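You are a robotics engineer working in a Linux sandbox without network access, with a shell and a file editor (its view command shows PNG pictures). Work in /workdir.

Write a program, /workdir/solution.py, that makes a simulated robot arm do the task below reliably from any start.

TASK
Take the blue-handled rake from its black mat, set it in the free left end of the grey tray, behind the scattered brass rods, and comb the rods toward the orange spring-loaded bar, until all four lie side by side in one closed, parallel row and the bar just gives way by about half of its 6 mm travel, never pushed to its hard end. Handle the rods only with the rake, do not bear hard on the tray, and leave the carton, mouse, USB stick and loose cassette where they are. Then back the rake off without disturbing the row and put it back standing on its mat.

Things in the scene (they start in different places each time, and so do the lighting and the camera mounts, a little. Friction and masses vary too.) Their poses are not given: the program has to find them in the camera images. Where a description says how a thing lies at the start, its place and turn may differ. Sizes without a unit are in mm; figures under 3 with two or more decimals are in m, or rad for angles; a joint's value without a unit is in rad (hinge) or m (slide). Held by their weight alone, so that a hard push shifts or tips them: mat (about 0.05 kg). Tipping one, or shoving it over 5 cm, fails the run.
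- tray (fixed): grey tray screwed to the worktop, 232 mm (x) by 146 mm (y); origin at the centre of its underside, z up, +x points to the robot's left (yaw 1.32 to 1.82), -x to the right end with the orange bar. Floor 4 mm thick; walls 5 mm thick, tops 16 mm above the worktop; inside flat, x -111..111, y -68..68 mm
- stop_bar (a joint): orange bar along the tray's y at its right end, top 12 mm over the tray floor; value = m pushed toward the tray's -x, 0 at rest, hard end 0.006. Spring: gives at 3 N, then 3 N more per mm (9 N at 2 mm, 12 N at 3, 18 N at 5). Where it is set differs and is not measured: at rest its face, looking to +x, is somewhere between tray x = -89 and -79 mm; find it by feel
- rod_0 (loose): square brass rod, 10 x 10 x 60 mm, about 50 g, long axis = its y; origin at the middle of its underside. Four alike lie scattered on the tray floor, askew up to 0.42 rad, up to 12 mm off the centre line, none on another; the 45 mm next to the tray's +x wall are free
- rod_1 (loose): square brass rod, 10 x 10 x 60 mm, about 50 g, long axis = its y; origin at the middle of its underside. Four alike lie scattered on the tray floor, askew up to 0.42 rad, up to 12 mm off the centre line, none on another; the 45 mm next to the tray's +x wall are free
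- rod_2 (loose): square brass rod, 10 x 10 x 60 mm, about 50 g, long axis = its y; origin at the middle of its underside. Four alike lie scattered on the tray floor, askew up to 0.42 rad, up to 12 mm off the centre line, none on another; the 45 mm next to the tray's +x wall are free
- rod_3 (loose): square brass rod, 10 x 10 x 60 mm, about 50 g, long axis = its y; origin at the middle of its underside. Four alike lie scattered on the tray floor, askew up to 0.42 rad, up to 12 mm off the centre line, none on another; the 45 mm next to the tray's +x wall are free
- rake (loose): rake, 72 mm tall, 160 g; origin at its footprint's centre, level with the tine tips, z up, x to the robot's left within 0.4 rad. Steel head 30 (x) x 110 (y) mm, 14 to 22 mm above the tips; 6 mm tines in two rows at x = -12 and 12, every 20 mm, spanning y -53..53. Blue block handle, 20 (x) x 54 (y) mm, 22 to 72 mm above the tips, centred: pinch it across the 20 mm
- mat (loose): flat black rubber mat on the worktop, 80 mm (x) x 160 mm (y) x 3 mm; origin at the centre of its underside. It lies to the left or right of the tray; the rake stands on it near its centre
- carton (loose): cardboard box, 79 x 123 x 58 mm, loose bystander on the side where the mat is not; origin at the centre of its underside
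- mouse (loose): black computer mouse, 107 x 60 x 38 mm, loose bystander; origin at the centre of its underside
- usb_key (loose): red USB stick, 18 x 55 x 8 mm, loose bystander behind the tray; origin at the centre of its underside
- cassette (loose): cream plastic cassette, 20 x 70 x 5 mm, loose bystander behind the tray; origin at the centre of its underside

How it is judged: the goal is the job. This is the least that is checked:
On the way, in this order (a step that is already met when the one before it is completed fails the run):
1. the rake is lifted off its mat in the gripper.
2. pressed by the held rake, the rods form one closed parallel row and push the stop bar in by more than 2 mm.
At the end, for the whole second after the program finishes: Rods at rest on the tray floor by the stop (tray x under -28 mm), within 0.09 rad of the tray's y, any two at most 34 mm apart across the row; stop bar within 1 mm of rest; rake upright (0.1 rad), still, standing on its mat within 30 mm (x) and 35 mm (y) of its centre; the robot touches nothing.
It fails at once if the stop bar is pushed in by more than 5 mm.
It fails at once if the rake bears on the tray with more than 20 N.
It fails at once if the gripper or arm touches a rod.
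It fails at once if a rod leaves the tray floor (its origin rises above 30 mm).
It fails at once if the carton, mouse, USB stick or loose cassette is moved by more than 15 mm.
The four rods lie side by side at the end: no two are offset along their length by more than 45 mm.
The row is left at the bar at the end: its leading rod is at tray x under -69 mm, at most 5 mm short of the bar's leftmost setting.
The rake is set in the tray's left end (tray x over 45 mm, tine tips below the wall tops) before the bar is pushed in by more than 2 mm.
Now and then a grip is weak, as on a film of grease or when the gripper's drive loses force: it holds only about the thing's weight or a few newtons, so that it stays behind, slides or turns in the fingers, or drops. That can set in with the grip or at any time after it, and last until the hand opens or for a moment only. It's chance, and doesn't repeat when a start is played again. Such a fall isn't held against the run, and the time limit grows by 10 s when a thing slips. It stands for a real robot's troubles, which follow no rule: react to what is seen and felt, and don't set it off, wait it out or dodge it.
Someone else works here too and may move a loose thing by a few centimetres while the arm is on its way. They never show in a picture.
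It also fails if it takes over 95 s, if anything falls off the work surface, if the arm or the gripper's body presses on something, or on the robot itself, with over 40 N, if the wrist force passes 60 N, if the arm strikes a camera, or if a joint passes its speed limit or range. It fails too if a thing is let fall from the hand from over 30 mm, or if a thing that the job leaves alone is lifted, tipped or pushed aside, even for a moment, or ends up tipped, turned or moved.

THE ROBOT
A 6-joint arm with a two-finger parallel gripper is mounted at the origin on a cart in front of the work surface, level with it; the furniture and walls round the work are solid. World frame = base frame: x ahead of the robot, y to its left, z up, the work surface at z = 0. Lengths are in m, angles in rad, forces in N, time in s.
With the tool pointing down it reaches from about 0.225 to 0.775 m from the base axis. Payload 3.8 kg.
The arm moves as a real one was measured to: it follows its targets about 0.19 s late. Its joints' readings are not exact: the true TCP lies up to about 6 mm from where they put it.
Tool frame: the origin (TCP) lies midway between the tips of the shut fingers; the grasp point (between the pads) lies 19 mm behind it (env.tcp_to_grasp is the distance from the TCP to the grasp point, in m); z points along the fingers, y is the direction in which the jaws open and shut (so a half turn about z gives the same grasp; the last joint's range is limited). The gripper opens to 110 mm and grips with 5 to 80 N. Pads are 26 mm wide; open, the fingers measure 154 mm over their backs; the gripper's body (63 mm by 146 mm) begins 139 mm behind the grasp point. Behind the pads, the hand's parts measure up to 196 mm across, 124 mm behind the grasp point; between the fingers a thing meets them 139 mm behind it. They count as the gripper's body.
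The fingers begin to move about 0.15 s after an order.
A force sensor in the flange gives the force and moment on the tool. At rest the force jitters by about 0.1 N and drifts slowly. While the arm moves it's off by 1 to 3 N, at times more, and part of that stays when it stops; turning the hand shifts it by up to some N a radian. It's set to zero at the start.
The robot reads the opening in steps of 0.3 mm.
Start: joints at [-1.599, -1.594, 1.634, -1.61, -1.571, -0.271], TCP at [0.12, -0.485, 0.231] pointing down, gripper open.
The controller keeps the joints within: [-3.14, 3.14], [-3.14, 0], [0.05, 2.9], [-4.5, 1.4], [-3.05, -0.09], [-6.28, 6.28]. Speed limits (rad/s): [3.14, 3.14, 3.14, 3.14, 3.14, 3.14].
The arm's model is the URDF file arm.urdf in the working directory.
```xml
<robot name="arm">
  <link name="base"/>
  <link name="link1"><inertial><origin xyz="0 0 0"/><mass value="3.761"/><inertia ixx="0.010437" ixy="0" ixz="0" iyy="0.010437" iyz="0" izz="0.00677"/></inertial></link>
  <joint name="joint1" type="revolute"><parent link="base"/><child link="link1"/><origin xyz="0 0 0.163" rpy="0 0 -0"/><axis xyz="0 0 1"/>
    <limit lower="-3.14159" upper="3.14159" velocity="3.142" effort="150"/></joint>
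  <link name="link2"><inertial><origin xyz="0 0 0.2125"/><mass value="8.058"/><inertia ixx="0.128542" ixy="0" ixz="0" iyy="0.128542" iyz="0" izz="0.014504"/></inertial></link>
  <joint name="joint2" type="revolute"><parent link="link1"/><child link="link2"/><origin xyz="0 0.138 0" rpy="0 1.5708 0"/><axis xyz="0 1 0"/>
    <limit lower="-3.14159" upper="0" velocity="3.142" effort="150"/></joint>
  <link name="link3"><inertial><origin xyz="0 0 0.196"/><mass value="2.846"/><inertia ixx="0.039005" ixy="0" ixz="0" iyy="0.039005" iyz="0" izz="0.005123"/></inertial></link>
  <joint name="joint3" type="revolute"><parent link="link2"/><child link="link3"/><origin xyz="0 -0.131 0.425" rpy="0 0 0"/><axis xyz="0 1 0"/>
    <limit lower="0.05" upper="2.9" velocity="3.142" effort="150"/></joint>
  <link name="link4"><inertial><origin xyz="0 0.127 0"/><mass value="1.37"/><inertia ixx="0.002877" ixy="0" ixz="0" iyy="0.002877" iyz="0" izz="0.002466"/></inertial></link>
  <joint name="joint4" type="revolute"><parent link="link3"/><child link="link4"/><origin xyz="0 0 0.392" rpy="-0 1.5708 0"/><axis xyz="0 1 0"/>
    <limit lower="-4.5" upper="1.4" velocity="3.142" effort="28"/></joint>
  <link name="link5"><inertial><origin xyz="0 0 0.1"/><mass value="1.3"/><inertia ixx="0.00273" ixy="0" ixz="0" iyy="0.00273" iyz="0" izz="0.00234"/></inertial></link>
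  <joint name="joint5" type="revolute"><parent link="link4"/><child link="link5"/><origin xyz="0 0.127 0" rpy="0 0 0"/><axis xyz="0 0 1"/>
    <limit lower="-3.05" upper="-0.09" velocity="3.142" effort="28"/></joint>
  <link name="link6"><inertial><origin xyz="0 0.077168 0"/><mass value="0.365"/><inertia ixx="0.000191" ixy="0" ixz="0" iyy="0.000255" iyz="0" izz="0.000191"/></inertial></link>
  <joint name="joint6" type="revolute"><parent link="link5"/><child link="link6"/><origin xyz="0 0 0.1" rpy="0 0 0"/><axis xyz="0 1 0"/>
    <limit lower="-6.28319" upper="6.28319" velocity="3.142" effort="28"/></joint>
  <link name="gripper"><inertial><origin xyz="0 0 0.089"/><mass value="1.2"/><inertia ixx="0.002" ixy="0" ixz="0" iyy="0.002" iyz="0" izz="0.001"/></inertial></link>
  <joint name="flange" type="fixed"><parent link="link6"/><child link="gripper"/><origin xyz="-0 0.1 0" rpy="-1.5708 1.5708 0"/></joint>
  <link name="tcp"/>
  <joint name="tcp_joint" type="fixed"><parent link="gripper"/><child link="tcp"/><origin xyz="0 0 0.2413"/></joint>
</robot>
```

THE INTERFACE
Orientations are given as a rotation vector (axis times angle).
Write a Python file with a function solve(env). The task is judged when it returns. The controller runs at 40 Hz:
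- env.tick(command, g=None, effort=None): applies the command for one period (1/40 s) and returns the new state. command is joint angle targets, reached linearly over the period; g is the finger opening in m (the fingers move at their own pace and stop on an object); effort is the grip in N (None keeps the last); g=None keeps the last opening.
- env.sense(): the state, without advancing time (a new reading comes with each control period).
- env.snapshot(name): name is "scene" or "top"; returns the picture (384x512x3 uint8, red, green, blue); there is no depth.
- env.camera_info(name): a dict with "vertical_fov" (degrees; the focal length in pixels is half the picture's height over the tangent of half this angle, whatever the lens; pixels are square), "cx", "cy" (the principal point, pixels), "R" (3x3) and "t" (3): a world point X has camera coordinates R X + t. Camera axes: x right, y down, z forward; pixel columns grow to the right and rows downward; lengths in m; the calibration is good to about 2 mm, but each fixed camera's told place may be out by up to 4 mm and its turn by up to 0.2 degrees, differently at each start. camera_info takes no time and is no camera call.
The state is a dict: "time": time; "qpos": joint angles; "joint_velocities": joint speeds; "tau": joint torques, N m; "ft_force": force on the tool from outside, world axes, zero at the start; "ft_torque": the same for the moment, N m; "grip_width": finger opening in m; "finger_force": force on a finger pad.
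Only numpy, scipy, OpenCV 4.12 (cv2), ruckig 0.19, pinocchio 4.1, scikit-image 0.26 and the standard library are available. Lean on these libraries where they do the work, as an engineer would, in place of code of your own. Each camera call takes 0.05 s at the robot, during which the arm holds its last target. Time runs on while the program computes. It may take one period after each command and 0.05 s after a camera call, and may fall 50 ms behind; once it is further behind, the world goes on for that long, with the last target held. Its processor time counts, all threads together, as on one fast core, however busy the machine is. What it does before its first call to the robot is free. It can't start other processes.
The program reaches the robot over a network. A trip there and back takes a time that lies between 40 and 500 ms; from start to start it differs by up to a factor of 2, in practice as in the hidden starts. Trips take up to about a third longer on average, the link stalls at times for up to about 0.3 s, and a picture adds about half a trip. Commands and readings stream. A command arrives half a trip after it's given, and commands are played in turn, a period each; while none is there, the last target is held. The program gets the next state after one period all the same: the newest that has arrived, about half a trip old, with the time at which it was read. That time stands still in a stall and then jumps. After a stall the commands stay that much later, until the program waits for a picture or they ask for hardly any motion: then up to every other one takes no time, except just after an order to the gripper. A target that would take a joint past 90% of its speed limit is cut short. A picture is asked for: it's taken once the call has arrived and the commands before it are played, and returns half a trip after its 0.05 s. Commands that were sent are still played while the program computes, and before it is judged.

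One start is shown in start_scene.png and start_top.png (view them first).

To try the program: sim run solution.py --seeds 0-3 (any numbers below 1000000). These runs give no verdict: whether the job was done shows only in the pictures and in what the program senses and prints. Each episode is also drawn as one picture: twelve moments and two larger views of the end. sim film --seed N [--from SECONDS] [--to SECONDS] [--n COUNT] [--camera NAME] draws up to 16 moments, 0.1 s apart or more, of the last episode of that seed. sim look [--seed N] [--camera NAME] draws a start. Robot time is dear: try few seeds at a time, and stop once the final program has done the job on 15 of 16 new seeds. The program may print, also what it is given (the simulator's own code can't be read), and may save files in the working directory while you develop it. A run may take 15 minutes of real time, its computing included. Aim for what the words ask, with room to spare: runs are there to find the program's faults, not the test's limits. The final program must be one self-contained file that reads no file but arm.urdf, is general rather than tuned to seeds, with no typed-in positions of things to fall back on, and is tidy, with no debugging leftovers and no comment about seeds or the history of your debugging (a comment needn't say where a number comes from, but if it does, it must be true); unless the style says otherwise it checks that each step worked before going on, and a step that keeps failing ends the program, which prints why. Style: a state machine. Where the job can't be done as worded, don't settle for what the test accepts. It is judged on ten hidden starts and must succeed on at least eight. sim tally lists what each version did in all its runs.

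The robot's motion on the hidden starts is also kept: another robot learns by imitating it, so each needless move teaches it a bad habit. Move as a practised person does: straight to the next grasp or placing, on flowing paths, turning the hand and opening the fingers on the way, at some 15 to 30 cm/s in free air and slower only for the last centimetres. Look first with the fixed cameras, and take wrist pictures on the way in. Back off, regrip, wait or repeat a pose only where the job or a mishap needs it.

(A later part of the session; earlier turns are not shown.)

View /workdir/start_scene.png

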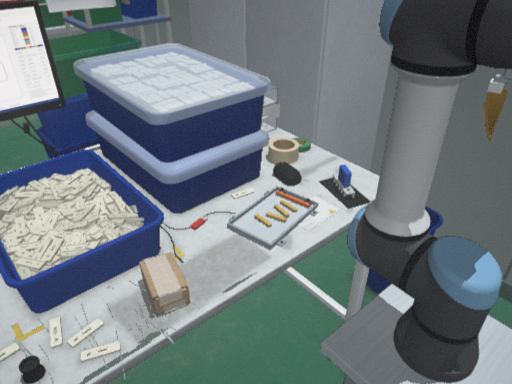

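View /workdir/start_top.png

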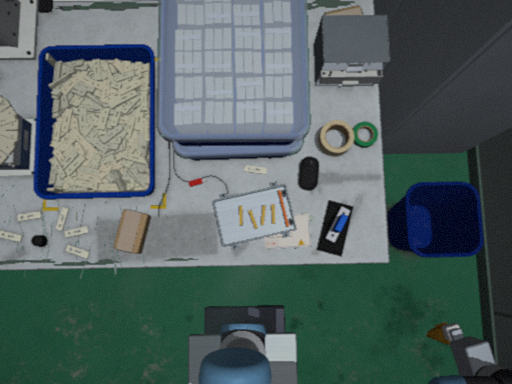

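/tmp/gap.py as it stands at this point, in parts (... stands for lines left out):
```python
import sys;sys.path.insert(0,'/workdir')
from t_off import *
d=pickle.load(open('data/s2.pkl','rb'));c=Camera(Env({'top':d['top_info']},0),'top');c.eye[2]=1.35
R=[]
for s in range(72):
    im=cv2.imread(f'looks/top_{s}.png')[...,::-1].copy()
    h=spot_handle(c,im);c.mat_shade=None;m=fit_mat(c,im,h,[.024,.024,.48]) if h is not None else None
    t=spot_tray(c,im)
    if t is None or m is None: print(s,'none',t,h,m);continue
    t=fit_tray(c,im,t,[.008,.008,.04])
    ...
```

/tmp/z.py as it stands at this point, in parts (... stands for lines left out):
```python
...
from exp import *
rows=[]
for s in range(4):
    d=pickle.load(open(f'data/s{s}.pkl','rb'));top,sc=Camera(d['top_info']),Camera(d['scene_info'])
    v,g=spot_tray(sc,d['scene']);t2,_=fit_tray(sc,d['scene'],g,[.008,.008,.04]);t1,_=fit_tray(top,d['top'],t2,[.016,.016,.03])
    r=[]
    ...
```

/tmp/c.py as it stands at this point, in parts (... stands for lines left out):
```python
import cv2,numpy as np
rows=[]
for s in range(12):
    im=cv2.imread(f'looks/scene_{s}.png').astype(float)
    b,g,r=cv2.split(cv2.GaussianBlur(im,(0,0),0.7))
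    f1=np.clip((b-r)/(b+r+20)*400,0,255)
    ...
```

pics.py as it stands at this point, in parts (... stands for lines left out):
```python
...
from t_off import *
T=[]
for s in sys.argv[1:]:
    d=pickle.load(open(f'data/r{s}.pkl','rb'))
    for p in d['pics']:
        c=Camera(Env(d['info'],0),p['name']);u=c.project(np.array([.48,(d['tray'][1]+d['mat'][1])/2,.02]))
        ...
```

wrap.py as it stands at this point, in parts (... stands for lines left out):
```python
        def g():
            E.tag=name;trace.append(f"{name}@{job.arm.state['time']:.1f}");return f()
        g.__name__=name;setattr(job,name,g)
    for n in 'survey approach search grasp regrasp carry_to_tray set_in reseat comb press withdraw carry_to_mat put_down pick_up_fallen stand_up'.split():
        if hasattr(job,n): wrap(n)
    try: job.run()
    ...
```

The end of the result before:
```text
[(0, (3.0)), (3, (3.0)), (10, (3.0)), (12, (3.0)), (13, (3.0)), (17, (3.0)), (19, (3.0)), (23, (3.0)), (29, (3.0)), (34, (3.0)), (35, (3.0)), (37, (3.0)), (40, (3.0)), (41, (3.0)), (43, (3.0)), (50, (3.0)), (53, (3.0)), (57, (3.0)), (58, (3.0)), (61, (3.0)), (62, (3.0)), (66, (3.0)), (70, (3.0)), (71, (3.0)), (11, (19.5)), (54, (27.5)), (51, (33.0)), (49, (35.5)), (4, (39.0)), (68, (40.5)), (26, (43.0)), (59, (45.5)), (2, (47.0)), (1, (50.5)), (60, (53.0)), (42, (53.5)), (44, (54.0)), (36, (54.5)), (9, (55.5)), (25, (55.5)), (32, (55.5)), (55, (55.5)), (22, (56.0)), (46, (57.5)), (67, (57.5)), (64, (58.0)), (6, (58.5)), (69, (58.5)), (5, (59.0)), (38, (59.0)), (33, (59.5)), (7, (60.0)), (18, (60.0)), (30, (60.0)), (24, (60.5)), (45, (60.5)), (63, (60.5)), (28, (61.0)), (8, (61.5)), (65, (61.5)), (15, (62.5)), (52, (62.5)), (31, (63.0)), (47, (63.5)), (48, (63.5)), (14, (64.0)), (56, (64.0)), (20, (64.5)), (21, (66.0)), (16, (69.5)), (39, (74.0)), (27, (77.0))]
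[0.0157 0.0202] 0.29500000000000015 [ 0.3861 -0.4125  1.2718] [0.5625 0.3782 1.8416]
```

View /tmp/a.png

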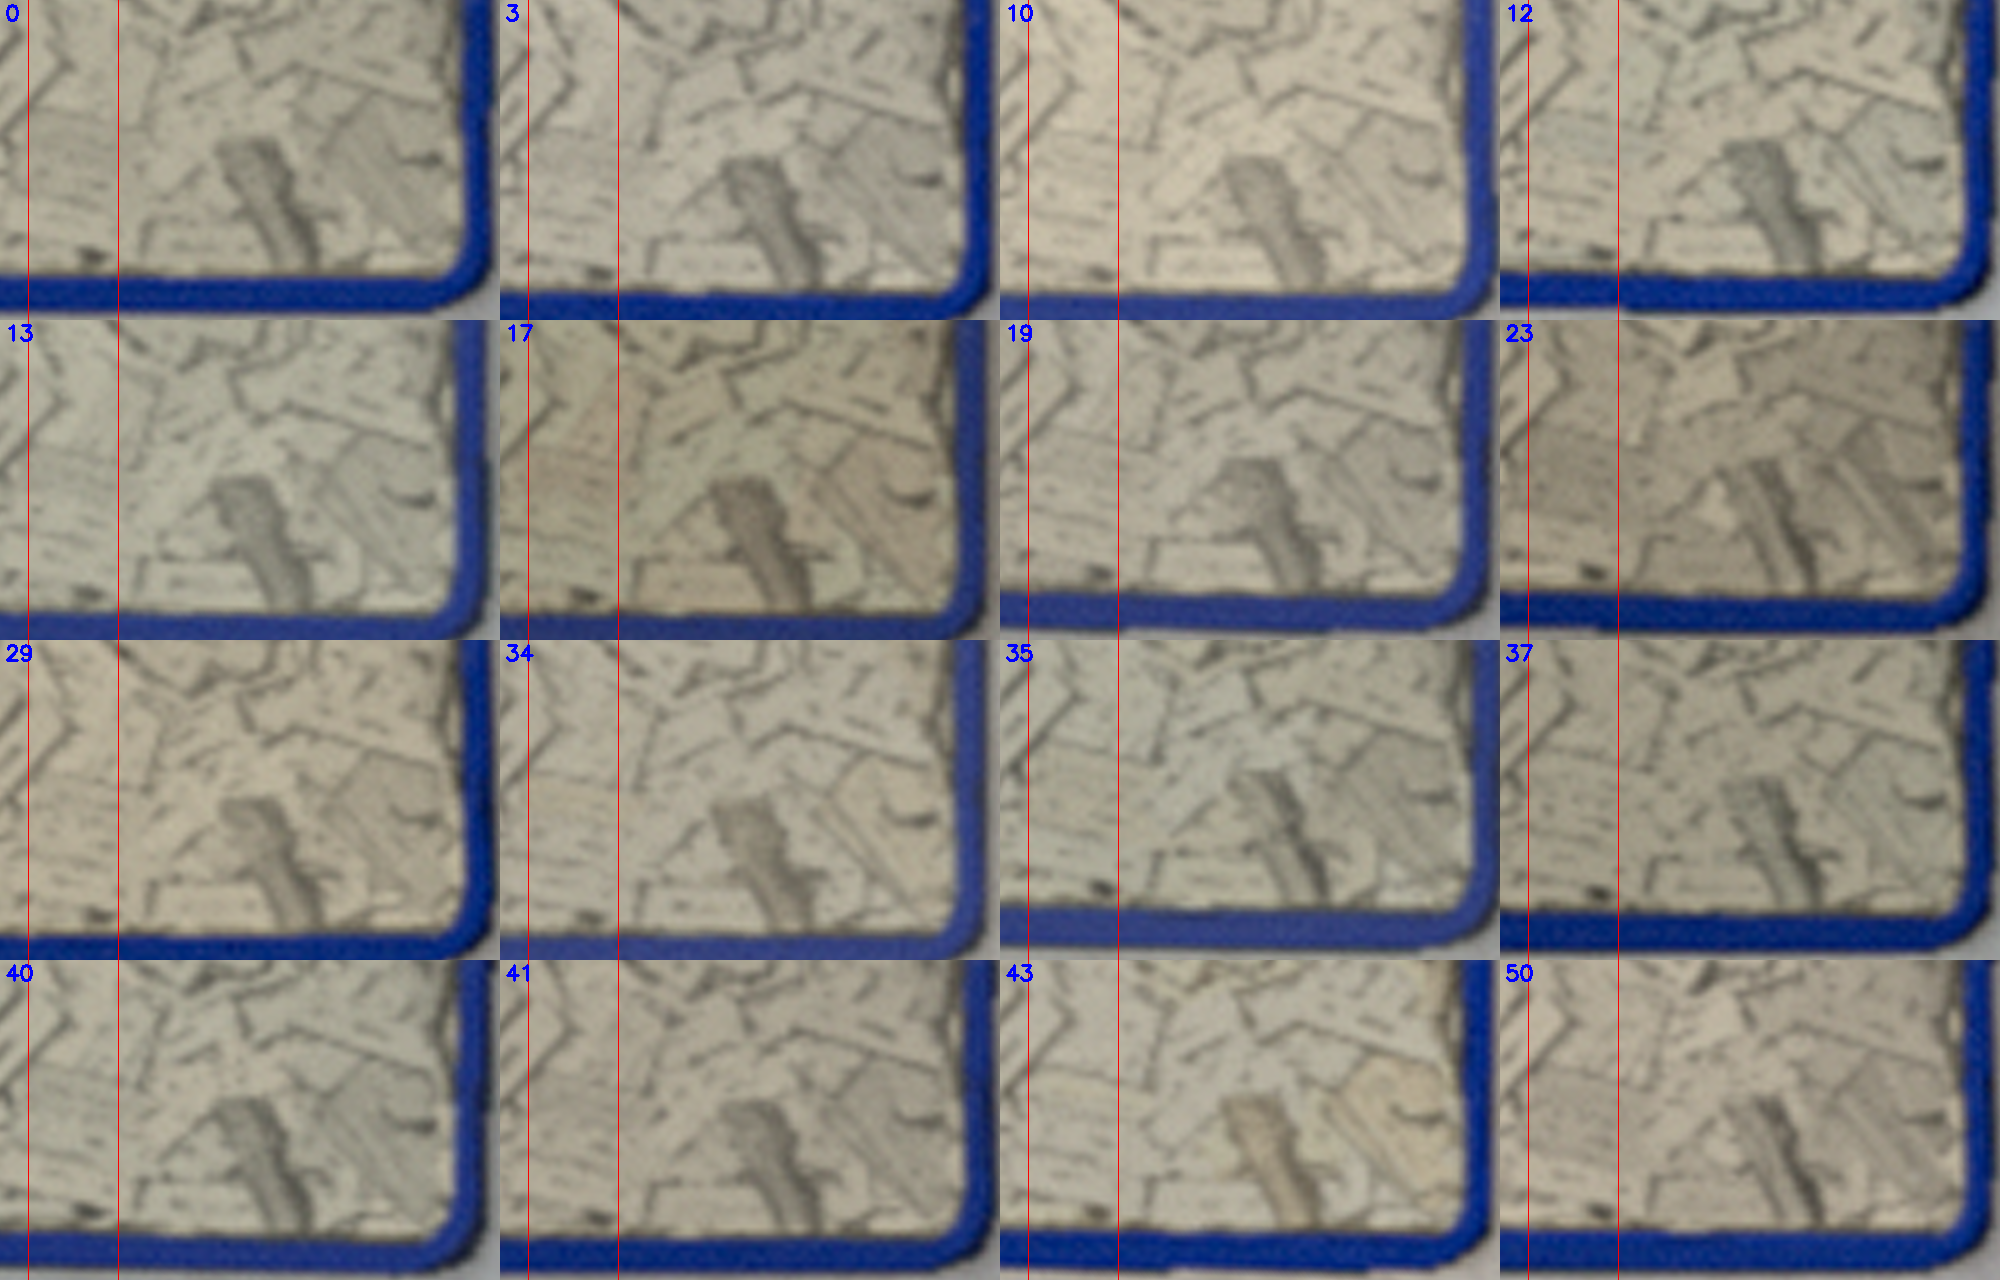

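```bash
cd /workdir; for s in $(seq 12 71); do f=$(sim look --seed $s --camera scene | awk '{print $2}'); mv $f looks/scene_$s.png; done
sed -i 's/t=spot_tray(c,im)/im2=im.copy();im2[blueness(im)>15]=170;im2[:165]=170;im2[:200,:165]=170;t=spot_tray(c,im2)/' /tmp/gap.py; python3 /tmp/gap.py | sed 's/np.float64//g'
cat > /tmp/sp.py <<'E'
import sys;sys.path.insert(0,'/workdir')
from t_off import *
d=pickle.load(open('data/s2.pkl','rb'));c=Camera(Env({'scene':d['scene_info']},0),'scene')
mt=cv2.matchTemplate;M=[]
def spy(*a): M.append(mt(*a));return M[-1]
cv2.matchTemplate=spy;out=[]
for s in range(72):
    M.clear();im=cv2.imread(f'looks/scene_{s}.png')[...,::-1].copy();t=spot_tray(c,im);m=np.max(M,0);i,j=np.unravel_index(m.argmax(),m.shape);b=m.max();m[max(i-12,0):i+12,max(j-12,0):j+12]=0
    out.append((round(float(b),2),round(float(m.max()),2),s,None if t is None else t.round(2)))
for o in sorted(out,key=lambda o:o[0]-o[1])[:10]:print(o)
E
python3 /tmp/sp.py
```

View /tmp/a.png

```text
[(2, (3.0)), (37, (3.0)), (41, (3.0)), (53, (4.0)), (35, (10.0)), (0, (11.5)), (11, (19.5)), (13, (21.0)), (54, (27.5)), (17, (28.0)), (71, (32.0)), (51, (33.0)), (49, (35.5)), (4, (39.0)), (68, (40.5)), (26, (43.0)), (62, (44.0)), (59, (45.5)), (1, (50.5)), (60, (53.0)), (42, (53.5)), (44, (54.0)), (70, (54.0)), (36, (54.5)), (57, (54.5)), (9, (55.5)), (25, (55.5)), (32, (55.5)), (55, (55.5)), (22, (56.0)), (50, (56.5)), (12, (57.5)), (46, (57.5)), (67, (57.5)), (61, (58.0)), (64, (58.0)), (6, (58.5)), (69, (58.5)), (5, (59.0)), (38, (59.0)), (33, (59.5)), (7, (60.0)), (18, (60.0)), (19, (60.0)), (30, (60.0)), (24, (60.5)), (45, (60.5)), (63, (60.5)), (28, (61.0)), (8, (61.5)), (10, (61.5)), (65, (61.5)), (23, (62.0)), (3, (62.5)), (15, (62.5)), (52, (62.5)), (31, (63.0)), (40, (63.5)), (43, (63.5)), (47, (63.5)), (48, (63.5)), (58, (63.5)), (66, (63.5)), (14, (64.0)), (56, (64.0)), (20, (64.5)), (29, (64.5)), (21, (66.0)), (16, (69.5)), (39, (74.0)), (27, (77.0)), (34, (138.0))]
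[0.0157 0.0202] 0.29500000000000015 [ 0.3861 -0.4125  1.2718] [0.5625 0.3782 1.8416]
(0.57, 0.41, 7, array([0.46, 0.05, 1.44]))
(0.52, 0.36, 23, array([0.5 , 0.07, 1.36]))
(0.6, 0.42, 39, array([ 0.54, -0.06,  1.52]))
(0.55, 0.37, 71, array([0.43, 0.03, 1.64]))
(0.57, 0.37, 0, array([0.48, 0.11, 1.36]))
(0.58, 0.38, 62, array([0.46, 0.07, 1.44]))
(0.53, 0.33, 52, array([0.45, 0.05, 1.36]))
(0.52, 0.32, 61, array([0.47, 0.01, 1.68]))
(0.58, 0.37, 44, array([ 0.47, -0.04,  1.8 ]))
(0.57, 0.35, 20, array([ 0.44, -0.03,  1.6 ]))
```

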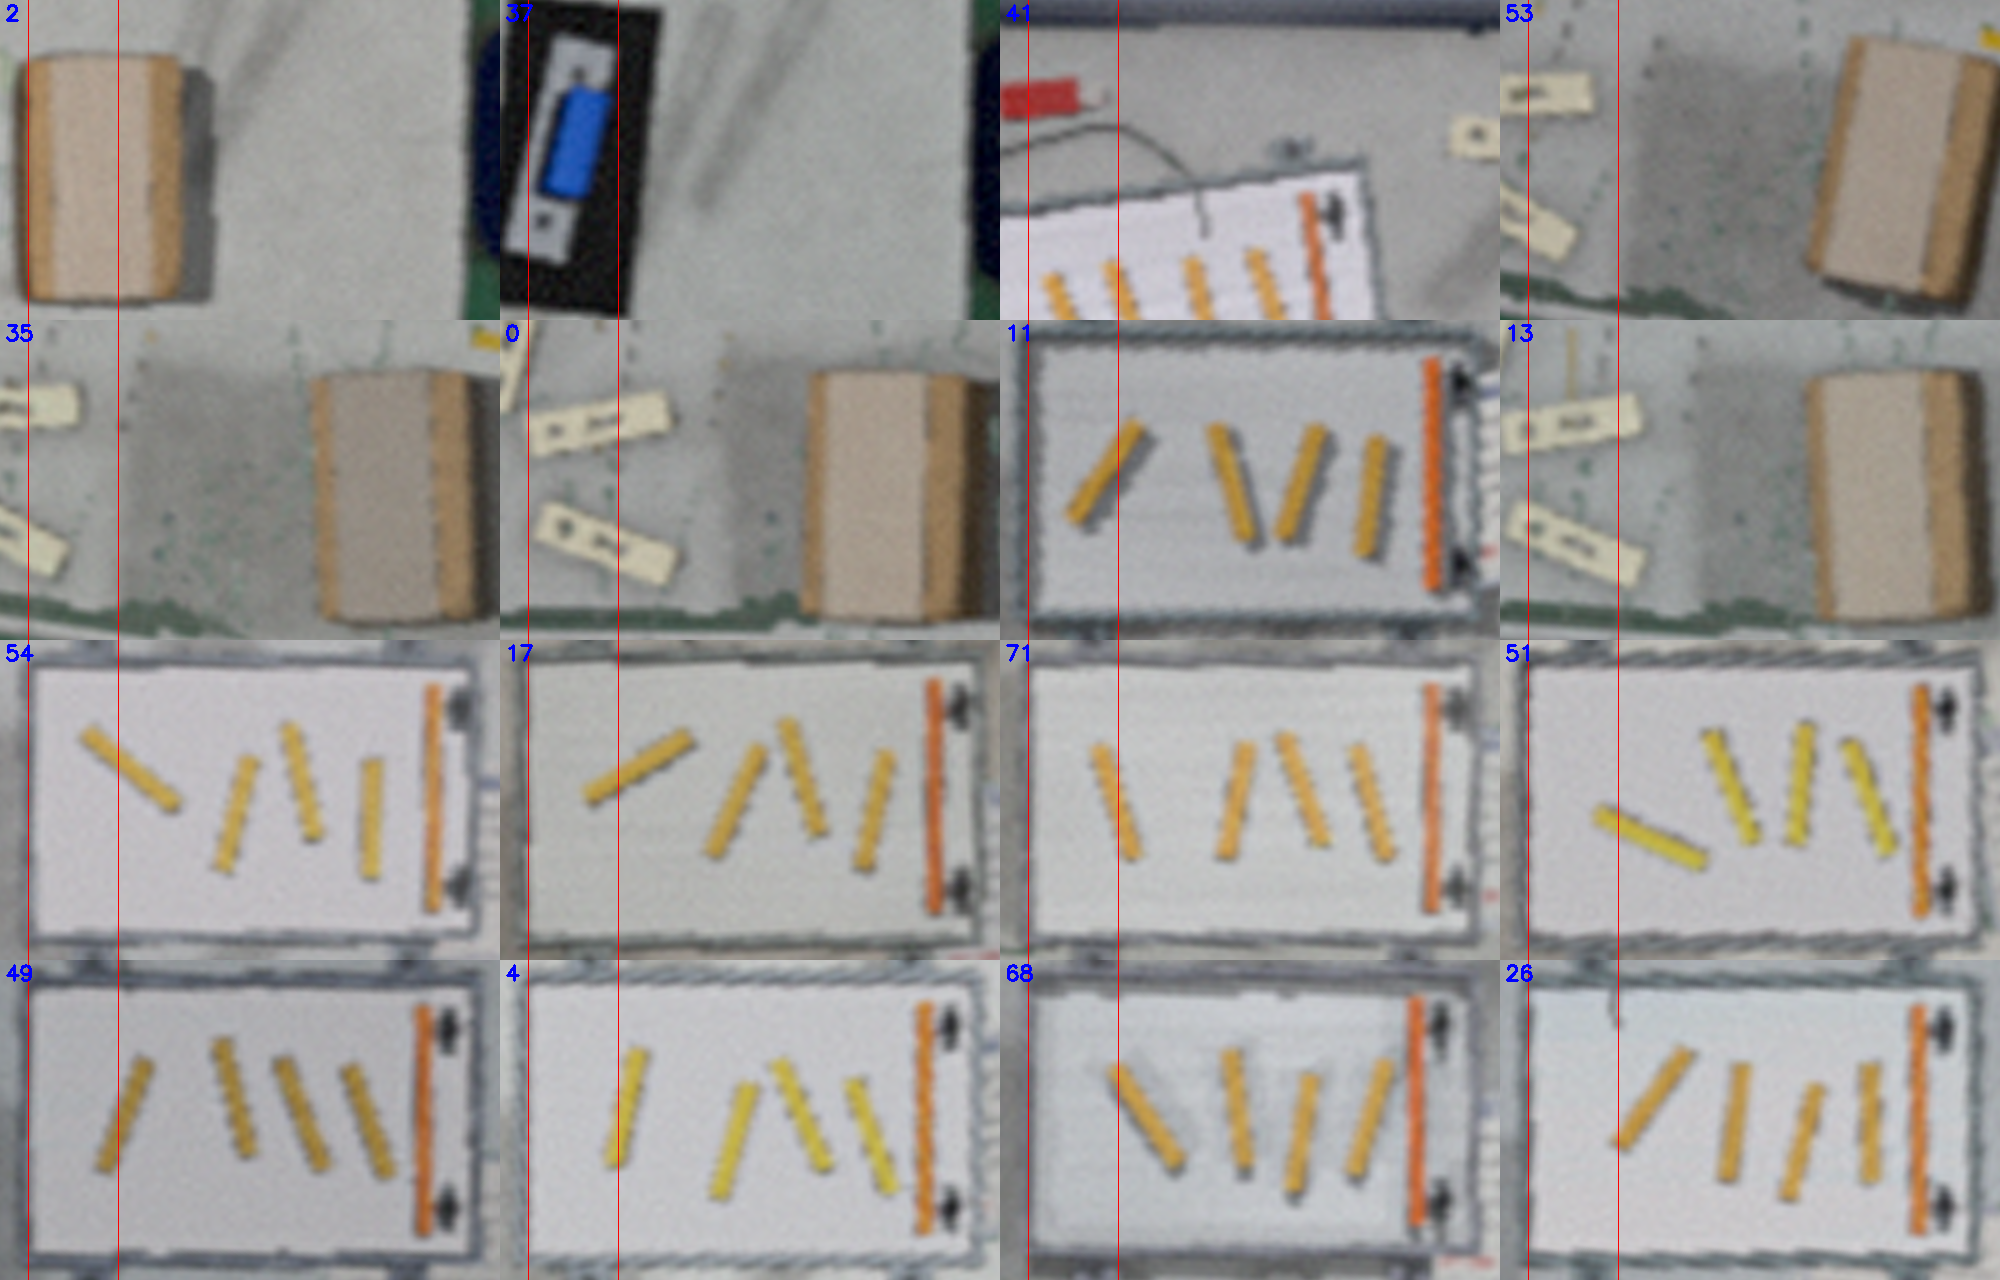

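```bash
cd /workdir; cp solution.py v1.py; python3 - <<'E'
s=open('solution.py').read()
def rep(a,b,n=1):
    global s
    assert s.count(a)>=1,a
    assert n!=1 or s.count(a)==1,a
    s=s.replace(a,b)
def between(a,b,new):
    global s
    i=s.index(a);j=s.index(b,i);s=s[:i]+new+s[j:]
rep("""A planar pose is (x, y, yaw). A hand pose is (x, y, z, yaw) of the TCP, pointing down, with the jaws
closing along the yaw direction. Lengths are in m, angles in rad, forces in N.""",
"""A planar pose is (x, y, yaw). A hand pose is (x, y, z, yaw, lean) of the TCP: the jaws close along
the yaw direction, and lean tips the hand from the vertical toward the opposite direction. Lengths
are in m, angles in rad, forces in N.""")
rep("""ROW_WIDTH = 0.040
RAKE_HALF_WIDTH, RAKE_HEIGHT = 0.015, 0.072
""","""ROD_HALF, ROW_WIDTH = np.array([0.005, 0.030]), 0.040
TINE_ROW, TINE_RADIUS, RAKE_HEIGHT = 0.012, 0.003, 0.072
RAKE_HALF_WIDTH = TINE_ROW + TINE_RADIUS
""")
rep("""# Speeds.
FREE_SPEED, NEAR_SPEED, COMB_SPEED, FEEL_SPEED, CREEP_SPEED = 0.28, 0.15, 0.08, 0.008, 0.0012
""","""# Getting behind a badly placed rod.
TIGHT_GAP = 0.044               # in a narrower gap only the front row of tines goes in at first
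LEAN = 0.55                     # keeps the back row of tines above the tray's wall
CROSSWISE = 0.55                # a rod skewed more than this can catch between the tines
SIDE_PLAY = 0.010               # the rake may be this far off the tray's centre line

# Speeds.
FREE_SPEED, NEAR_SPEED, COMB_SPEED, FEEL_SPEED, CREEP_SPEED = 0.28, 0.15, 0.08, 0.014, 0.001
""")
rep('''def at_height(pose, z):
    return np.array([pose[0], pose[1], z, pose[-1]])
''','''def leaned(points, lean):
    """Points of the rake or the hand after leaning it about its origin."""
    c, s = np.cos(lean), np.sin(lean)
    return np.asarray(points) @ np.array([[c, 0, s], [0, 1, 0], [-s, 0, c]])


def planar(hand):
    return hand[[0, 1, 3]]


def at_height(hand, z):
    return np.r_[hand[:2], z, hand[3:]]


def ease(x, start, end):
    """Goes smoothly from 0 to 1 as x goes from start to end."""
    u = np.clip((x - start) / (end - start), 0, 1)
    return u * u * (3 - 2 * u)
''')
rep("""    def __init__(self, camera, image, pose, z, reach, hidden=False):
        self.camera = camera
""","""    def __init__(self, camera, image, shape, pose, reach, hidden=False):
        self.camera, self.shape = camera, shape
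""")
between("        window = camera.mask(place(np.vstack([HANDLE","def warm_extent",'''        self.window = camera.mask(place(np.vstack([shape + c for c in box(reach, reach, 0, 0)]), pose), 3)
        usable = self.window & ~camera.other_blue & ~np.asarray(hidden)
        self.evidence = np.where(usable, np.clip(seen, 0, 1) - 0.5, 0).astype(np.float32)

    def corners(self, pose):
        return self.camera.project(place(self.shape, pose))

    def shifted(self, pose):
        """The pose, moved in the plane so that the silhouette covers the most blue."""
        corners = self.corners(pose)
        middle = np.round(corners.mean(0))
        half = int(np.abs(corners - middle).max()) + 1
        offsets = np.mgrid[-half:half + 1, -half:half + 1][::-1].transpose(1, 2, 0)
        template = (hull_distance(corners, middle + offsets) < 0).astype(np.float32)
        x, y, w, h = cv2.boundingRect(self.window.astype(np.uint8))
        cover = cv2.filter2D(self.evidence[y:y + h, x:x + w], -1, template, borderType=cv2.BORDER_CONSTANT)
        peak = np.array(cv2.minMaxLoc(cover)[3]) + [x, y]
        there, here = self.camera.on_plane([peak, middle], self.shape[:, 2].mean())
        return pose + [*(there - here)[:2], 0]

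    def fit(self, pose, turn=True):
        """The best planar pose, and the share of the silhouette that disagrees with it."""
        pose = self.shifted(pose)
        near = self.camera.mask(place(self.shape, pose), 4) & (self.evidence != 0)
        pixels, seen = np.argwhere(near)[:, ::-1], self.evidence[near] + 0.5
        if seen.sum() < 40:
            return pose, np.inf
        axes = np.diag([0.002, 0.002, 0.1])[:3 if turn else 2]

        def residual(step):
            return np.clip(0.5 - hull_distance(self.corners(pose + step @ axes), pixels) / 2, 0, 1) - seen

        result = least_squares(residual, np.zeros(len(axes)), xtol=1e-2, ftol=1e-3, max_nfev=12)
        return pose + result.x @ axes, 2 * result.cost / seen.sum()


def fit_standing_rake(camera, image, guess, z, reach):
    """Planar pose of the rake standing at height z within reach of guess; None if it is not there."""
    view = HandleView(camera, image, camera.handle + [0, 0, z], guess, reach)
    pose, misfit = view.fit(guess)
    if misfit > 0.1:
        tries = [view.fit(pose + [0, 0, turn]) for turn in (-0.4, 0.4)]
        pose, misfit = min([(pose, misfit), *tries], key=lambda fit: fit[1])
    return pose if misfit < 0.25 else None


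def fit_held_rake(camera, image, hand):
    """Planar pose of the hand, judged from the rake that it holds; None if the rake does not show."""
    pose = planar(hand)
    side = np.sign(local(camera.eye, pose)[0])
    near_finger = np.vstack([box(0.006, 0.018, -0.006, 0.06) + [side * 0.014, 0, 0],
                             box(0.025, 0.018, 0.06, 0.08) + [side * 0.035, 0, 0]])
    hidden = camera.mask(place(leaned(near_finger, hand[4]), pose, hand[2]), 1) & (warmth(image) > -10)
    shape = leaned(HANDLE - [0, 0, GRIP_HEIGHT], hand[4]) + [0, 0, hand[2]]
    seen, misfit = HandleView(camera, image, shape, pose, 0.03, hidden).fit(pose, turn=False)
    return seen if misfit < 0.4 else None


''')
between("def warm_extent","# --------------------------------------------------------------------------------------------- arm",'''class TrayView:
    """The orange bar and the brass rods in the tray's frame, seen by a camera on the tray's left."""

    CELL = 0.0015

    def __init__(self, camera, image, tray, hidden=False):
        self.xs, self.ys = np.arange(-0.108, 0.108, self.CELL), np.arange(-0.066, 0.067, self.CELL)
        cells = np.stack(np.meshgrid(self.xs, self.ys, [0.0], indexing="ij"), -1).reshape(-1, 3)
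        warm = warmth(image)
        warm -= np.percentile(camera.sample(warm, place(cells[::7], tray, FLOOR_Z)), 30)
        warm = np.where(hidden, np.float32(0), warm)
        self.at_floor, self.at_middle, self.at_rim = (
            camera.sample(warm, place(cells, tray, z)).reshape(len(self.xs), -1)
            for z in (FLOOR_Z, FLOOR_Z + ROD_HALF[0], RIM_Z))

    def columns(self, mask, length):
        xs = self.xs[mask.sum(1) * self.CELL >= length]
        if not len(xs):
            raise StepFailed("the bar and the rods cannot be seen in the tray")
        return xs

    def bar_face(self):
        return np.clip(self.columns(self.at_rim > 50, 0.05).min() + BAR_WIDTH, *BAR_FACE_RANGE)

    def brass_edge(self):
        """Tray x of the leftmost brass."""
        return self.columns(self.at_floor > 28, 0.005).max()

    def rods(self, bar_face):
        """The four rods as rows of (x, y, skew), found one after the other with a turning template."""
        brass = np.clip(self.at_middle / 50, 0, 1) * (self.xs > bar_face + 0.004)[:, None]
        skews = np.arange(-np.pi / 2, np.pi / 2, np.pi / 30)
        offsets = np.mgrid[-24:25, -24:25] * self.CELL

        def footprint(offsets, skew, margin):
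            across, along = np.tensordot([[np.cos(skew), np.sin(skew)], [-np.sin(skew), np.cos(skew)]], offsets, 1)
            return (np.abs(across) < ROD_HALF[0] + margin) & (np.abs(along) < ROD_HALF[1] + margin)

        templates = [footprint(offsets, skew, 0.0) for skew in skews]
        templates = [np.float32(template / template.sum()) for template in templates]
        cells = np.array(np.meshgrid(self.xs, self.ys, indexing="ij"))
        brass, found = np.float32(brass), []
        ridges = brass - 0.5 * cv2.GaussianBlur(brass, (0, 0), 4)
        for _ in range(4):
            cover = np.array([cv2.filter2D(ridges, -1, t, borderType=cv2.BORDER_CONSTANT) for t in templates])
            k, i, j = np.unravel_index(cover.argmax(), cover.shape)
            found.append([self.xs[i], self.ys[j], skews[k]])
            ridges[footprint(cells - cells[:, i:i + 1, j:j + 1], skews[k], 0.001)] = 0
        return np.array(found)


''')
rep("""        return np.array([*frame.translation, np.arctan2(frame.rotation[1, 1], frame.rotation[0, 1])])
""","""        jaws = frame.rotation[:, 1]
        return np.array([*frame.translation, np.arctan2(jaws[1], jaws[0]), np.arcsin(jaws[2])])
""")
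rep("""        c, s = np.cos(pose[3]), np.sin(pose[3])
        rotation = np.array([[-s, c, 0], [c, s, 0], [0, 0, -1]])
""","""        rotation = place(leaned([[0, 1, 0], [1, 0, 0], [0, 0, -1]], pose[4]), [0, 0, pose[3]]).T
""")
rep("* [1, 1, 1, 0.1], axis=1)","* [1, 1, 1, 0.1, 0.15], axis=1)")
between("class Job:","def solve(env):",'''class Job:
    """The state machine. Each state is a method that returns the next state, or None at the end."""

    def __init__(self, env):
        self.arm = Arm(env)
        self.scene, self.top = Camera(env, "scene"), Camera(env, "top")
        self.tray = self.mat = self.rake = None     # planar poses
        self.bar_face = self.brass_edge = None      # tray x
        self.rods = None                            # rows of (x, y, skew) in the tray
        self.hand_error = np.zeros(2)               # where the held rake is seen, less where the joints put it
        self.slipped = False                        # the rake may have shifted in the fingers
        self.wary = False                           # the rods may not lie as they were last seen
        self.row_done = False
        self.after_regrip = None

    def run(self):
        visits, state = Counter(), self.survey
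        while state is not None:
            visits[state.__name__] += 1
            if visits[state.__name__] > MAX_VISITS:
                raise StepFailed(f"step '{state.__name__}' was tried {MAX_VISITS} times without success")
            state = state()

    def mishap(self, what, state):
        print(f"{self.arm.state['time']:.1f} s: {what}")
        return state

    def regrip_then(self, why, state):
        self.after_regrip = state
        return self.mishap(why, self.regrip)

    # Hand poses.

    def hand_for(self, pose, tips_z, lean=0.0):
        """The hand pose for a rake at a planar pose and height, leaned about its front row of tines."""
        tcp = leaned([TINE_ROW, 0, GRIP_HEIGHT], lean) + [-TINE_ROW, 0, TINE_RADIUS * np.sin(lean)]
        return np.r_[place(tcp, pose, tips_z)[0] - [*self.hand_error, 0], pose[2], lean]

    def in_tray(self, x, y=0.0, tips_z=COMB_Z, lean=0.0):
        return self.hand_for(np.r_[place([x, y, 0], self.tray)[0, :2], self.tray[2]], tips_z, lean)

    def tray_xy(self, hand):
        return local(hand[:2] + self.hand_error, self.tray)

    def ground_z(self, pose):
        if (np.abs(local(pose, self.tray)) < TRAY_OUTER).all():
            return FLOOR_Z
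        return MAT_Z if (np.abs(local(pose, self.mat)) < MAT_HALF).all() else 0.0

    def viewpoint(self, pose):
        """A hand pose just short of a standing rake, and the camera that sees the rake from there."""
        above = at_height(self.hand_for(pose, 0.0), LOOK_Z)
        if self.arm.hides(above, self.scene, pose):
            return above + [-0.07, -0.035, 0.01, 0, 0], self.top
        return above, self.scene

    def sidestep(self):
        """How far along tray y the rake should swing the leftmost rod's near end, if it lies crosswise."""
        _, y, skew = max(self.rods, key=lambda rod: rod[0] + ROD_HALF[1] * abs(np.sin(rod[2])))
        if abs(skew) < CROSSWISE:
            return 0.0
        side = -np.sign(skew)
        to_centre = ROD_HALF[1] * (1 - np.cos(skew)) - side * (y - np.median(self.rods[:, 1]))
        to_turn = 0.03 * (abs(skew) - CROSSWISE)
        return side * min(max(to_centre, to_turn), 2 * SIDE_PLAY)

    def entry(self):
        """Tray x, y and lean at which the rake goes in: in the middle of the gap behind the rods."""
        middle, y = (self.brass_edge + TRAY_INNER[0]) / 2, -self.sidestep() / 2
        if TRAY_INNER[0] - self.brass_edge < TIGHT_GAP or self.wary:
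            return np.clip(middle + 0.002, 0.093, 0.104) + TINE_ROW, y, LEAN
        return max(middle, 0.072), y, 0.0

    # Looks.

    def see_rake(self, camera, image):
        guess = spot_handle(camera, image) if camera is self.top else self.rake
        if guess is None:
            return None
        reach = 0.01 if camera is self.top else 0.06
        return fit_standing_rake(camera, image, guess, self.ground_z(guess), reach)

    def see_mat(self, camera, image):
        mat = fit_mat(camera, image, self.mat, [0.048, 0.048, 0.3])
        if mat is not None:
            self.mat = mat

    def see_tray(self, image):
        """The inside of the tray in a scene picture, less what the fingers cover."""
        hand = self.arm.target
        fingers = np.vstack([box(0.04, 0.025, -0.01, 0.0), box(0.09, 0.025, 0.07, 0.13)])
        return TrayView(self.scene, image, self.tray, self.scene.mask(place(fingers, planar(hand), hand[2]), 2))

    # The states.

    def survey(self):
        """Find everything with both cameras, and shift their told places until they agree."""
        scene, top = self.scene.picture(), self.top.picture()
        tray, rake = spot_tray(self.scene, scene), spot_handle(self.top, top)
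        if tray is None or rake is None:
            return self.mishap("the tray or the rake was not found", self.survey)
        mat = fit_mat(self.top, top, rake, [0.024, 0.024, 0.48])
        if mat is None:
            return self.mishap("the mat was not found", self.survey)
        tray = fit_tray(self.scene, scene, tray, [0.008, 0.008, 0.04])
        tray_top = fit_tray(self.top, top, tray, [0.016, 0.016, 0.02])
        mat_scene = fit_mat(self.scene, scene, mat, [0.018, 0.018, 0.03])
        shift = np.r_[(tray - tray_top if mat_scene is None else mat_scene - mat)[:2] / 2, 0]
        self.scene.eye -= shift
        self.top.eye += shift
        self.tray = np.r_[(tray - shift)[:2], (tray[2] + tray_top[2]) / 2]
        self.mat = mat + shift
        self.rake = self.see_rake(self.top, top)
        if self.rake is None:
            return self.mishap("the rake could not be measured", self.survey)
        self.scene.other_blue = (blueness(scene) > 15) & ~self.scene.mask(place(HANDLE, self.rake, MAT_Z), 3)
        inside = TrayView(self.scene, scene, self.tray)
        self.bar_face, self.brass_edge = inside.bar_face(), inside.brass_edge()
        self.rods = inside.rods(self.bar_face)
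        return self.approach

    def approach(self):
        """Go to the rake, and look again from close by in case something has been moved."""
        view, camera = self.viewpoint(self.rake)
        corner = at_height(view, (self.arm.target[2] + view[2]) / 2 + 0.02)
        self.arm.follow(bend(self.arm.target, corner, view), FREE_SPEED, opening=OPENING)
        image = camera.picture()
        rake = self.see_rake(camera, image)
        if rake is None:
            return self.mishap("the rake is not where it was", self.search)
        self.rake = rake
        if camera is self.scene:
            inside = self.see_tray(image)
            if inside.brass_edge() > self.brass_edge + 0.004:
                self.brass_edge, self.rods = inside.brass_edge(), inside.rods(self.bar_face)
        return self.grasp

    def search(self):
        """Draw the open hand back out of the top camera's way and find the rake wherever it is."""
        arm = self.arm
        up = at_height(arm.target, max(arm.target[2], LOOK_Z))
        back = np.array([max(self.rake[0] - 0.14, 0.3), up[1], LOOK_Z + 0.02, up[3], 0.0])
        clear = at_height(arm.target, max(arm.target[2], 0.095))
        arm.follow(bend(clear, up, back), FREE_SPEED, opening=OPENING, effort=FIRM)
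        arm.hold(0.1)
        rake = self.see_rake(self.top, self.top.picture())
        if rake is None:
            raise StepFailed("the rake is not standing anywhere in view")
        self.rake = rake
        self.wary |= self.ground_z(rake) == FLOOR_Z
        return self.grasp

    def grasp(self):
        """Come down over the handle and close on it."""
        arm = self.arm
        grip = self.hand_for(self.rake, self.ground_z(self.rake))
        path = [*bend(arm.target, at_height(grip, arm.target[2]), at_height(grip, 0.095)), grip]
        far = np.linalg.norm((grip - arm.target)[:2]) > 0.05
        arm.follow(path, FREE_SPEED if far else NEAR_SPEED, accel=0.5)
        self.slipped = False
        if arm.close():
            return self.onward()
        if arm.empty():
            return self.mishap("the fingers closed on nothing", self.search)
        return self.regrip_then("the grip is not firm", self.onward())

    def regrip(self):
        """Stand the rake between the fingers on what is just below it, and grip it afresh."""
        arm = self.arm
        standing = at_height(arm.target, self.ground_z(arm.target) + GRIP_HEIGHT)
        if arm.target[2] - standing[2] > 0.005:
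            self.lower(standing)
        arm.open(CAGE_OPENING)
        arm.follow(standing, COMB_SPEED)
        self.slipped = False
        if arm.close():
            return self.after_regrip
        return self.mishap("the grip is not firm", self.search if arm.empty() else self.regrip)

    def onward(self):
        return self.carry_to_mat if self.row_done else self.carry_to_tray

    def carry(self, goal):
        """Carry the rake to a hand pose. Returns None on arrival, or else the state that must follow."""
        arm = self.arm

        def trouble():
            self.slipped |= arm.weak()
            return arm.empty() or arm.weak() and arm.target[2] < GRIP_HEIGHT + 0.015

        arrived = arm.follow(arch(arm.target, goal), FREE_SPEED, abort=trouble)
        self.rake = planar(arm.pose)
        if not arrived:
            arm.settle()
        if arm.empty():
            return self.mishap("the rake slipped out of the fingers", self.search)
        return None if arrived else self.regrip_then("the grip went weak", self.onward())

    def carry_to_tray(self):
        """Bring the rake over the tray's free end, and see where it really hangs."""
        arm = self.arm
        x, y, lean = self.entry()
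        if recovery := self.carry(self.in_tray(x, y, HOVER_Z, lean)):
            return recovery
        arm.settle(0.004)
        seen = fit_held_rake(self.scene, self.scene.picture(), arm.target)
        if seen is None:
            self.slipped = True
            return self.set_in
        # A rake that has slid down appears nearer the camera, which shows as a shift along the handle.
        hand = planar(arm.target)
        offset, sight = local(seen, hand), local(self.scene.eye, hand)
        self.slipped |= abs(offset[1]) > 0.009
        if self.slipped:
            offset -= sight * offset[1] / sight[1]
        self.hand_error = place([*np.clip(offset, -0.012, 0.012), 0], [0, 0, hand[2]])[0, :2]
        return self.set_in

    def lower(self, goal):
        """Lower the rake in a light grip. Returns the upward force that it meets."""
        arm = self.arm
        arm.tick()
        free = np.median(arm.recent("ft_force", 4)[:, 2])
        above = at_height(goal, arm.target[2])
        path = [*bend(arm.target, above, (above + goal) / 2), goal]
        if not arm.empty():
            arm.follow(path, COMB_SPEED, accel=0.3, abort=arm.empty, effort=LIGHT)
            arm.settle()
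        return np.median(arm.recent("ft_force", 3)[:, 2]) - free

    def set_in(self):
        """Lower the tines to just above the tray floor, behind the rods."""
        arm = self.arm
        x, y, lean = self.entry()
        blocked = self.lower(self.in_tray(x, y, COMB_Z, lean)) > 4.5
        if arm.empty():
            return self.mishap("the rake slipped out of the fingers", self.search)
        if blocked and not self.slipped:
            self.slipped = self.wary = True
            arm.follow(at_height(arm.target, arm.target[2] + 0.004), COMB_SPEED)
            arm.squeeze()
            return self.mishap("the tines came down on something", self.carry_to_tray)
        if lean or y:
            self.scoop(x, y, lean)
        if self.slipped:
            return self.regrip_then("the rake may have shifted in the fingers", self.comb)
        arm.tick(effort=FIRM)
        return self.comb

    def scoop(self, x, y, lean):
        """Nudge a badly placed rod on: step sideways as its end is met, and straighten up clear of the wall."""
        meet = min(x, self.brass_edge + RAKE_HALF_WIDTH)
        turned, level_from = meet - 0.002 - 2 * abs(y), min(x, 0.092)
        xs = np.linspace(x, min(turned, level_from - 0.030) if lean else turned, 60)
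        ys = y * (1 - 2 * np.clip((meet - xs) / (meet - turned), 0, 1))
        leans = lean * (1 - ease(xs, level_from, level_from - 0.030))
        path = [self.in_tray(*xy, COMB_Z, tilt) for *xy, tilt in zip(xs, ys, leans)]
        self.arm.follow(path, COMB_SPEED, 0.0 if self.slipped else 0.03, accel=0.2)

    def comb(self):
        """Sweep the rods up to just short of where they can first bear on the bar."""
        arm, yaw = self.arm, self.tray[2]
        x, y = self.tray_xy(arm.target)
        near = self.bar_face + ROW_WIDTH + RAKE_HALF_WIDTH + 0.003
        if self.wary or np.abs(self.rods[:, 2]).max() > CROSSWISE:
            near += 2 * (ROD_HALF[1] - ROD_HALF[0])
        near = min(near, x - 0.004)
        free = np.median(arm.push_force(yaw, 4))

        def resisted():
            return arm.push_force(yaw, 3).min() - free > 5.0

        swept = arm.follow([self.in_tray(x - 0.002, y), self.in_tray(near)], COMB_SPEED, FEEL_SPEED,
                           accel=0.25, abort=resisted)
        if swept:
            return self.press
        arm.follow(self.in_tray(self.tray_xy(arm.pose)[0] + 0.008), COMB_SPEED, accel=1.5)
        arm.settle()
        arm.hold(0.5)
        return self.mishap("the rods resisted early", self.press)

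    def press(self):
        """Feel for the bar and push it in to half its travel.

        The target never leads the measured position by more than the spring and the arm can take up,
        so late readings slow the push down but cannot make it overshoot.
        """
        arm, yaw = self.arm, self.tray[2]
        free = np.median(arm.push_force(yaw, 20))
        limit = self.bar_face + ROW_WIDTH + RAKE_HALF_WIDTH - 0.018
        x, force, newest = self.tray_xy(arm.target)[0], 0.0, None
        arm.speed = 0.0
        while force < PRESS_FORCE - 0.4:
            if arm.weak():
                self.ease_off(0.012)
                return self.regrip_then("the grip went weak", self.comb)
            if x < limit:
                self.slipped = True
                return self.mishap("the bar was not felt where it should be", self.withdraw)
            allowed = self.tray_xy(arm.pose)[0] - (PRESS_FORCE - force) / BAR_RATE - PRESS_FORCE / ARM_STIFFNESS
            if arm.state["time"] != newest and force > PRESS_FORCE / 2:
                allowed = min(allowed, x - CREEP_SPEED * DT)
            x, newest = np.clip(allowed, x - FEEL_SPEED * DT, x), arm.state["time"]
            arm.tick(self.in_tray(x))
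            force = arm.push_force(yaw, 2).mean() - free
        self.row_done = True
        if arm.hides(self.hand_for(self.mat, HOVER_Z), self.scene, self.mat):
            self.see_mat(self.top, self.top.picture())
        else:
            arm.hold(0.15)
        return self.withdraw

    def ease_off(self, distance, end_speed=0.0):
        """Let the bar back slowly, so that it does not fling the rods."""
        self.arm.follow(self.in_tray(self.tray_xy(self.arm.target)[0] + distance), 0.02, end_speed, accel=0.2)

    def withdraw(self):
        """Back the rake off the row and curve up out of the tray."""
        self.ease_off(0.008, 0.02)
        x = self.tray_xy(self.arm.target)[0] + 0.010
        turn = bend(self.arm.target, self.in_tray(x), self.in_tray(x, tips_z=COMB_Z + 0.012))
        self.arm.follow(turn, COMB_SPEED, COMB_SPEED, accel=0.4)
        return self.carry_to_mat

    def carry_to_mat(self):
        """Bring the rake over its mat, and from there check both the row and the mat."""
        if recovery := self.carry(self.hand_for(self.mat, HOVER_Z)):
            return recovery
        image = self.scene.picture()
        if not self.arm.hides(self.arm.target, self.scene, self.mat):
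            self.see_mat(self.scene, image)
        inside = self.see_tray(image)
        self.brass_edge, self.wary = inside.brass_edge(), False
        self.row_done &= self.brass_edge - self.bar_face < ROW_WIDTH + 0.004
        if not self.row_done:
            self.rods = inside.rods(self.bar_face)
            return self.mishap("the row is not closed", self.carry_to_tray)
        return self.put_down

    def put_down(self):
        """Stand the rake on its mat, let go, and check the result from above."""
        arm = self.arm
        self.lower(self.hand_for(self.mat, MAT_Z))
        if arm.empty():
            return self.mishap("the rake slipped out of the fingers", self.search)
        if not arm.open(OPENING - 0.01):
            raise StepFailed("the fingers do not open")
        self.rake = self.mat.copy()
        view, camera = self.viewpoint(self.rake)
        arm.follow(bend(at_height(arm.target, 0.09), at_height(arm.target, view[2]), view), FREE_SPEED)
        arm.hold(0.1)
        rake = self.see_rake(camera, camera.picture())
        if rake is None:
            return self.mishap("the rake is not standing on its mat", self.search)
        self.rake = rake
        if (np.abs(local(rake, self.mat)) > 0.02).any():
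            return self.mishap("the rake stands off the middle of its mat", self.grasp)
        print("Done: the row is closed at the bar and the rake is back on its mat.")
        return None


''')
rep("""        self.tick(opening=0.0, effort=FIRM)
        self.wait_for(""","""        return self.squeeze()

    def squeeze(self):
        self.tick(opening=0.0, effort=FIRM)
        self.wait_for(""")
rep("self.tick(opening=opening, effort=FIRM / 3 if self.empty() else None)","self.tick(opening=opening)")
open('solution.py','w').write(s)
E
sed -i 's/regrasp carry_to_tray set_in reseat/regrip carry_to_tray set_in/' wrap.py
cat > /tmp/rods.py <<'E'
import sys;sys.path.insert(0,'/workdir')
from t_off import *
d=pickle.load(open('data/s2.pkl','rb'));c=Camera(Env({'scene':d['scene_info']},0),'scene')
R=[]
def tile(v,r,txt):
    o=cv2.cvtColor(cv2.resize((v.at_middle.T[::-1,::-1]*2).clip(0,255).astype(np.uint8),None,fx=2,fy=2),cv2.COLOR_GRAY2BGR)
    for x in r:
        P=place([[0,-.03,0],[0,.03,0]],x);u=np.c_[(v.xs[-1]-P[:,0])/v.CELL*2,(v.ys[-1]-P[:,1])/v.CELL*2].astype(int);cv2.line(o,tuple(u[0]),tuple(u[1]),(0,0,255),1)
    cv2.putText(o,txt,(3,14),0,.45,(0,255,0));return o
for s in range(72):
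    im=cv2.imread(f'looks/scene_{s}.png')[...,::-1].copy();t=fit_tray(c,im,spot_tray(c,im),[.008,.008,.04]);t0=time.process_time();v=TrayView(c,im,t);r=v.rods(v.bar_face());dt=time.process_time()-t0
    R.append((abs(r[:,2]).max(),tile(v,r,f'{s} {abs(r[:,2]).max():.2f} gap {111-v.brass_edge()*1e3:.0f}')))
print(dt);R.sort(key=lambda r:-r[0]);T=[r[1] for r in R[:30]]
for s,i in((11,4),(11,6),(1,2),(6,2),(7,2),(3,2)):
    d=pickle.load(open(f'data/r{s}.pkl','rb'));J=Job(Env(d['info'],dict(scene=d['pics'][0]['im'],top=d['pics'][1]['im'])));J.survey();J.arm.target=np.r_[d['pics'][i]['cmd'],0];v=J.see_tray(d['pics'][i]['im']);T.append(tile(v,v.rods(J.bar_face),f'run {s} {v.brass_edge():.3f} {J.brass_edge:.3f}'))
cv2.imwrite('/tmp/a.png',np.vstack([np.hstack(T[i:i+6]) for i in range(0,36,6)]))
E
python3 /tmp/rods.py
```

View /tmp/a.png

```text
0.7435970509999947
```

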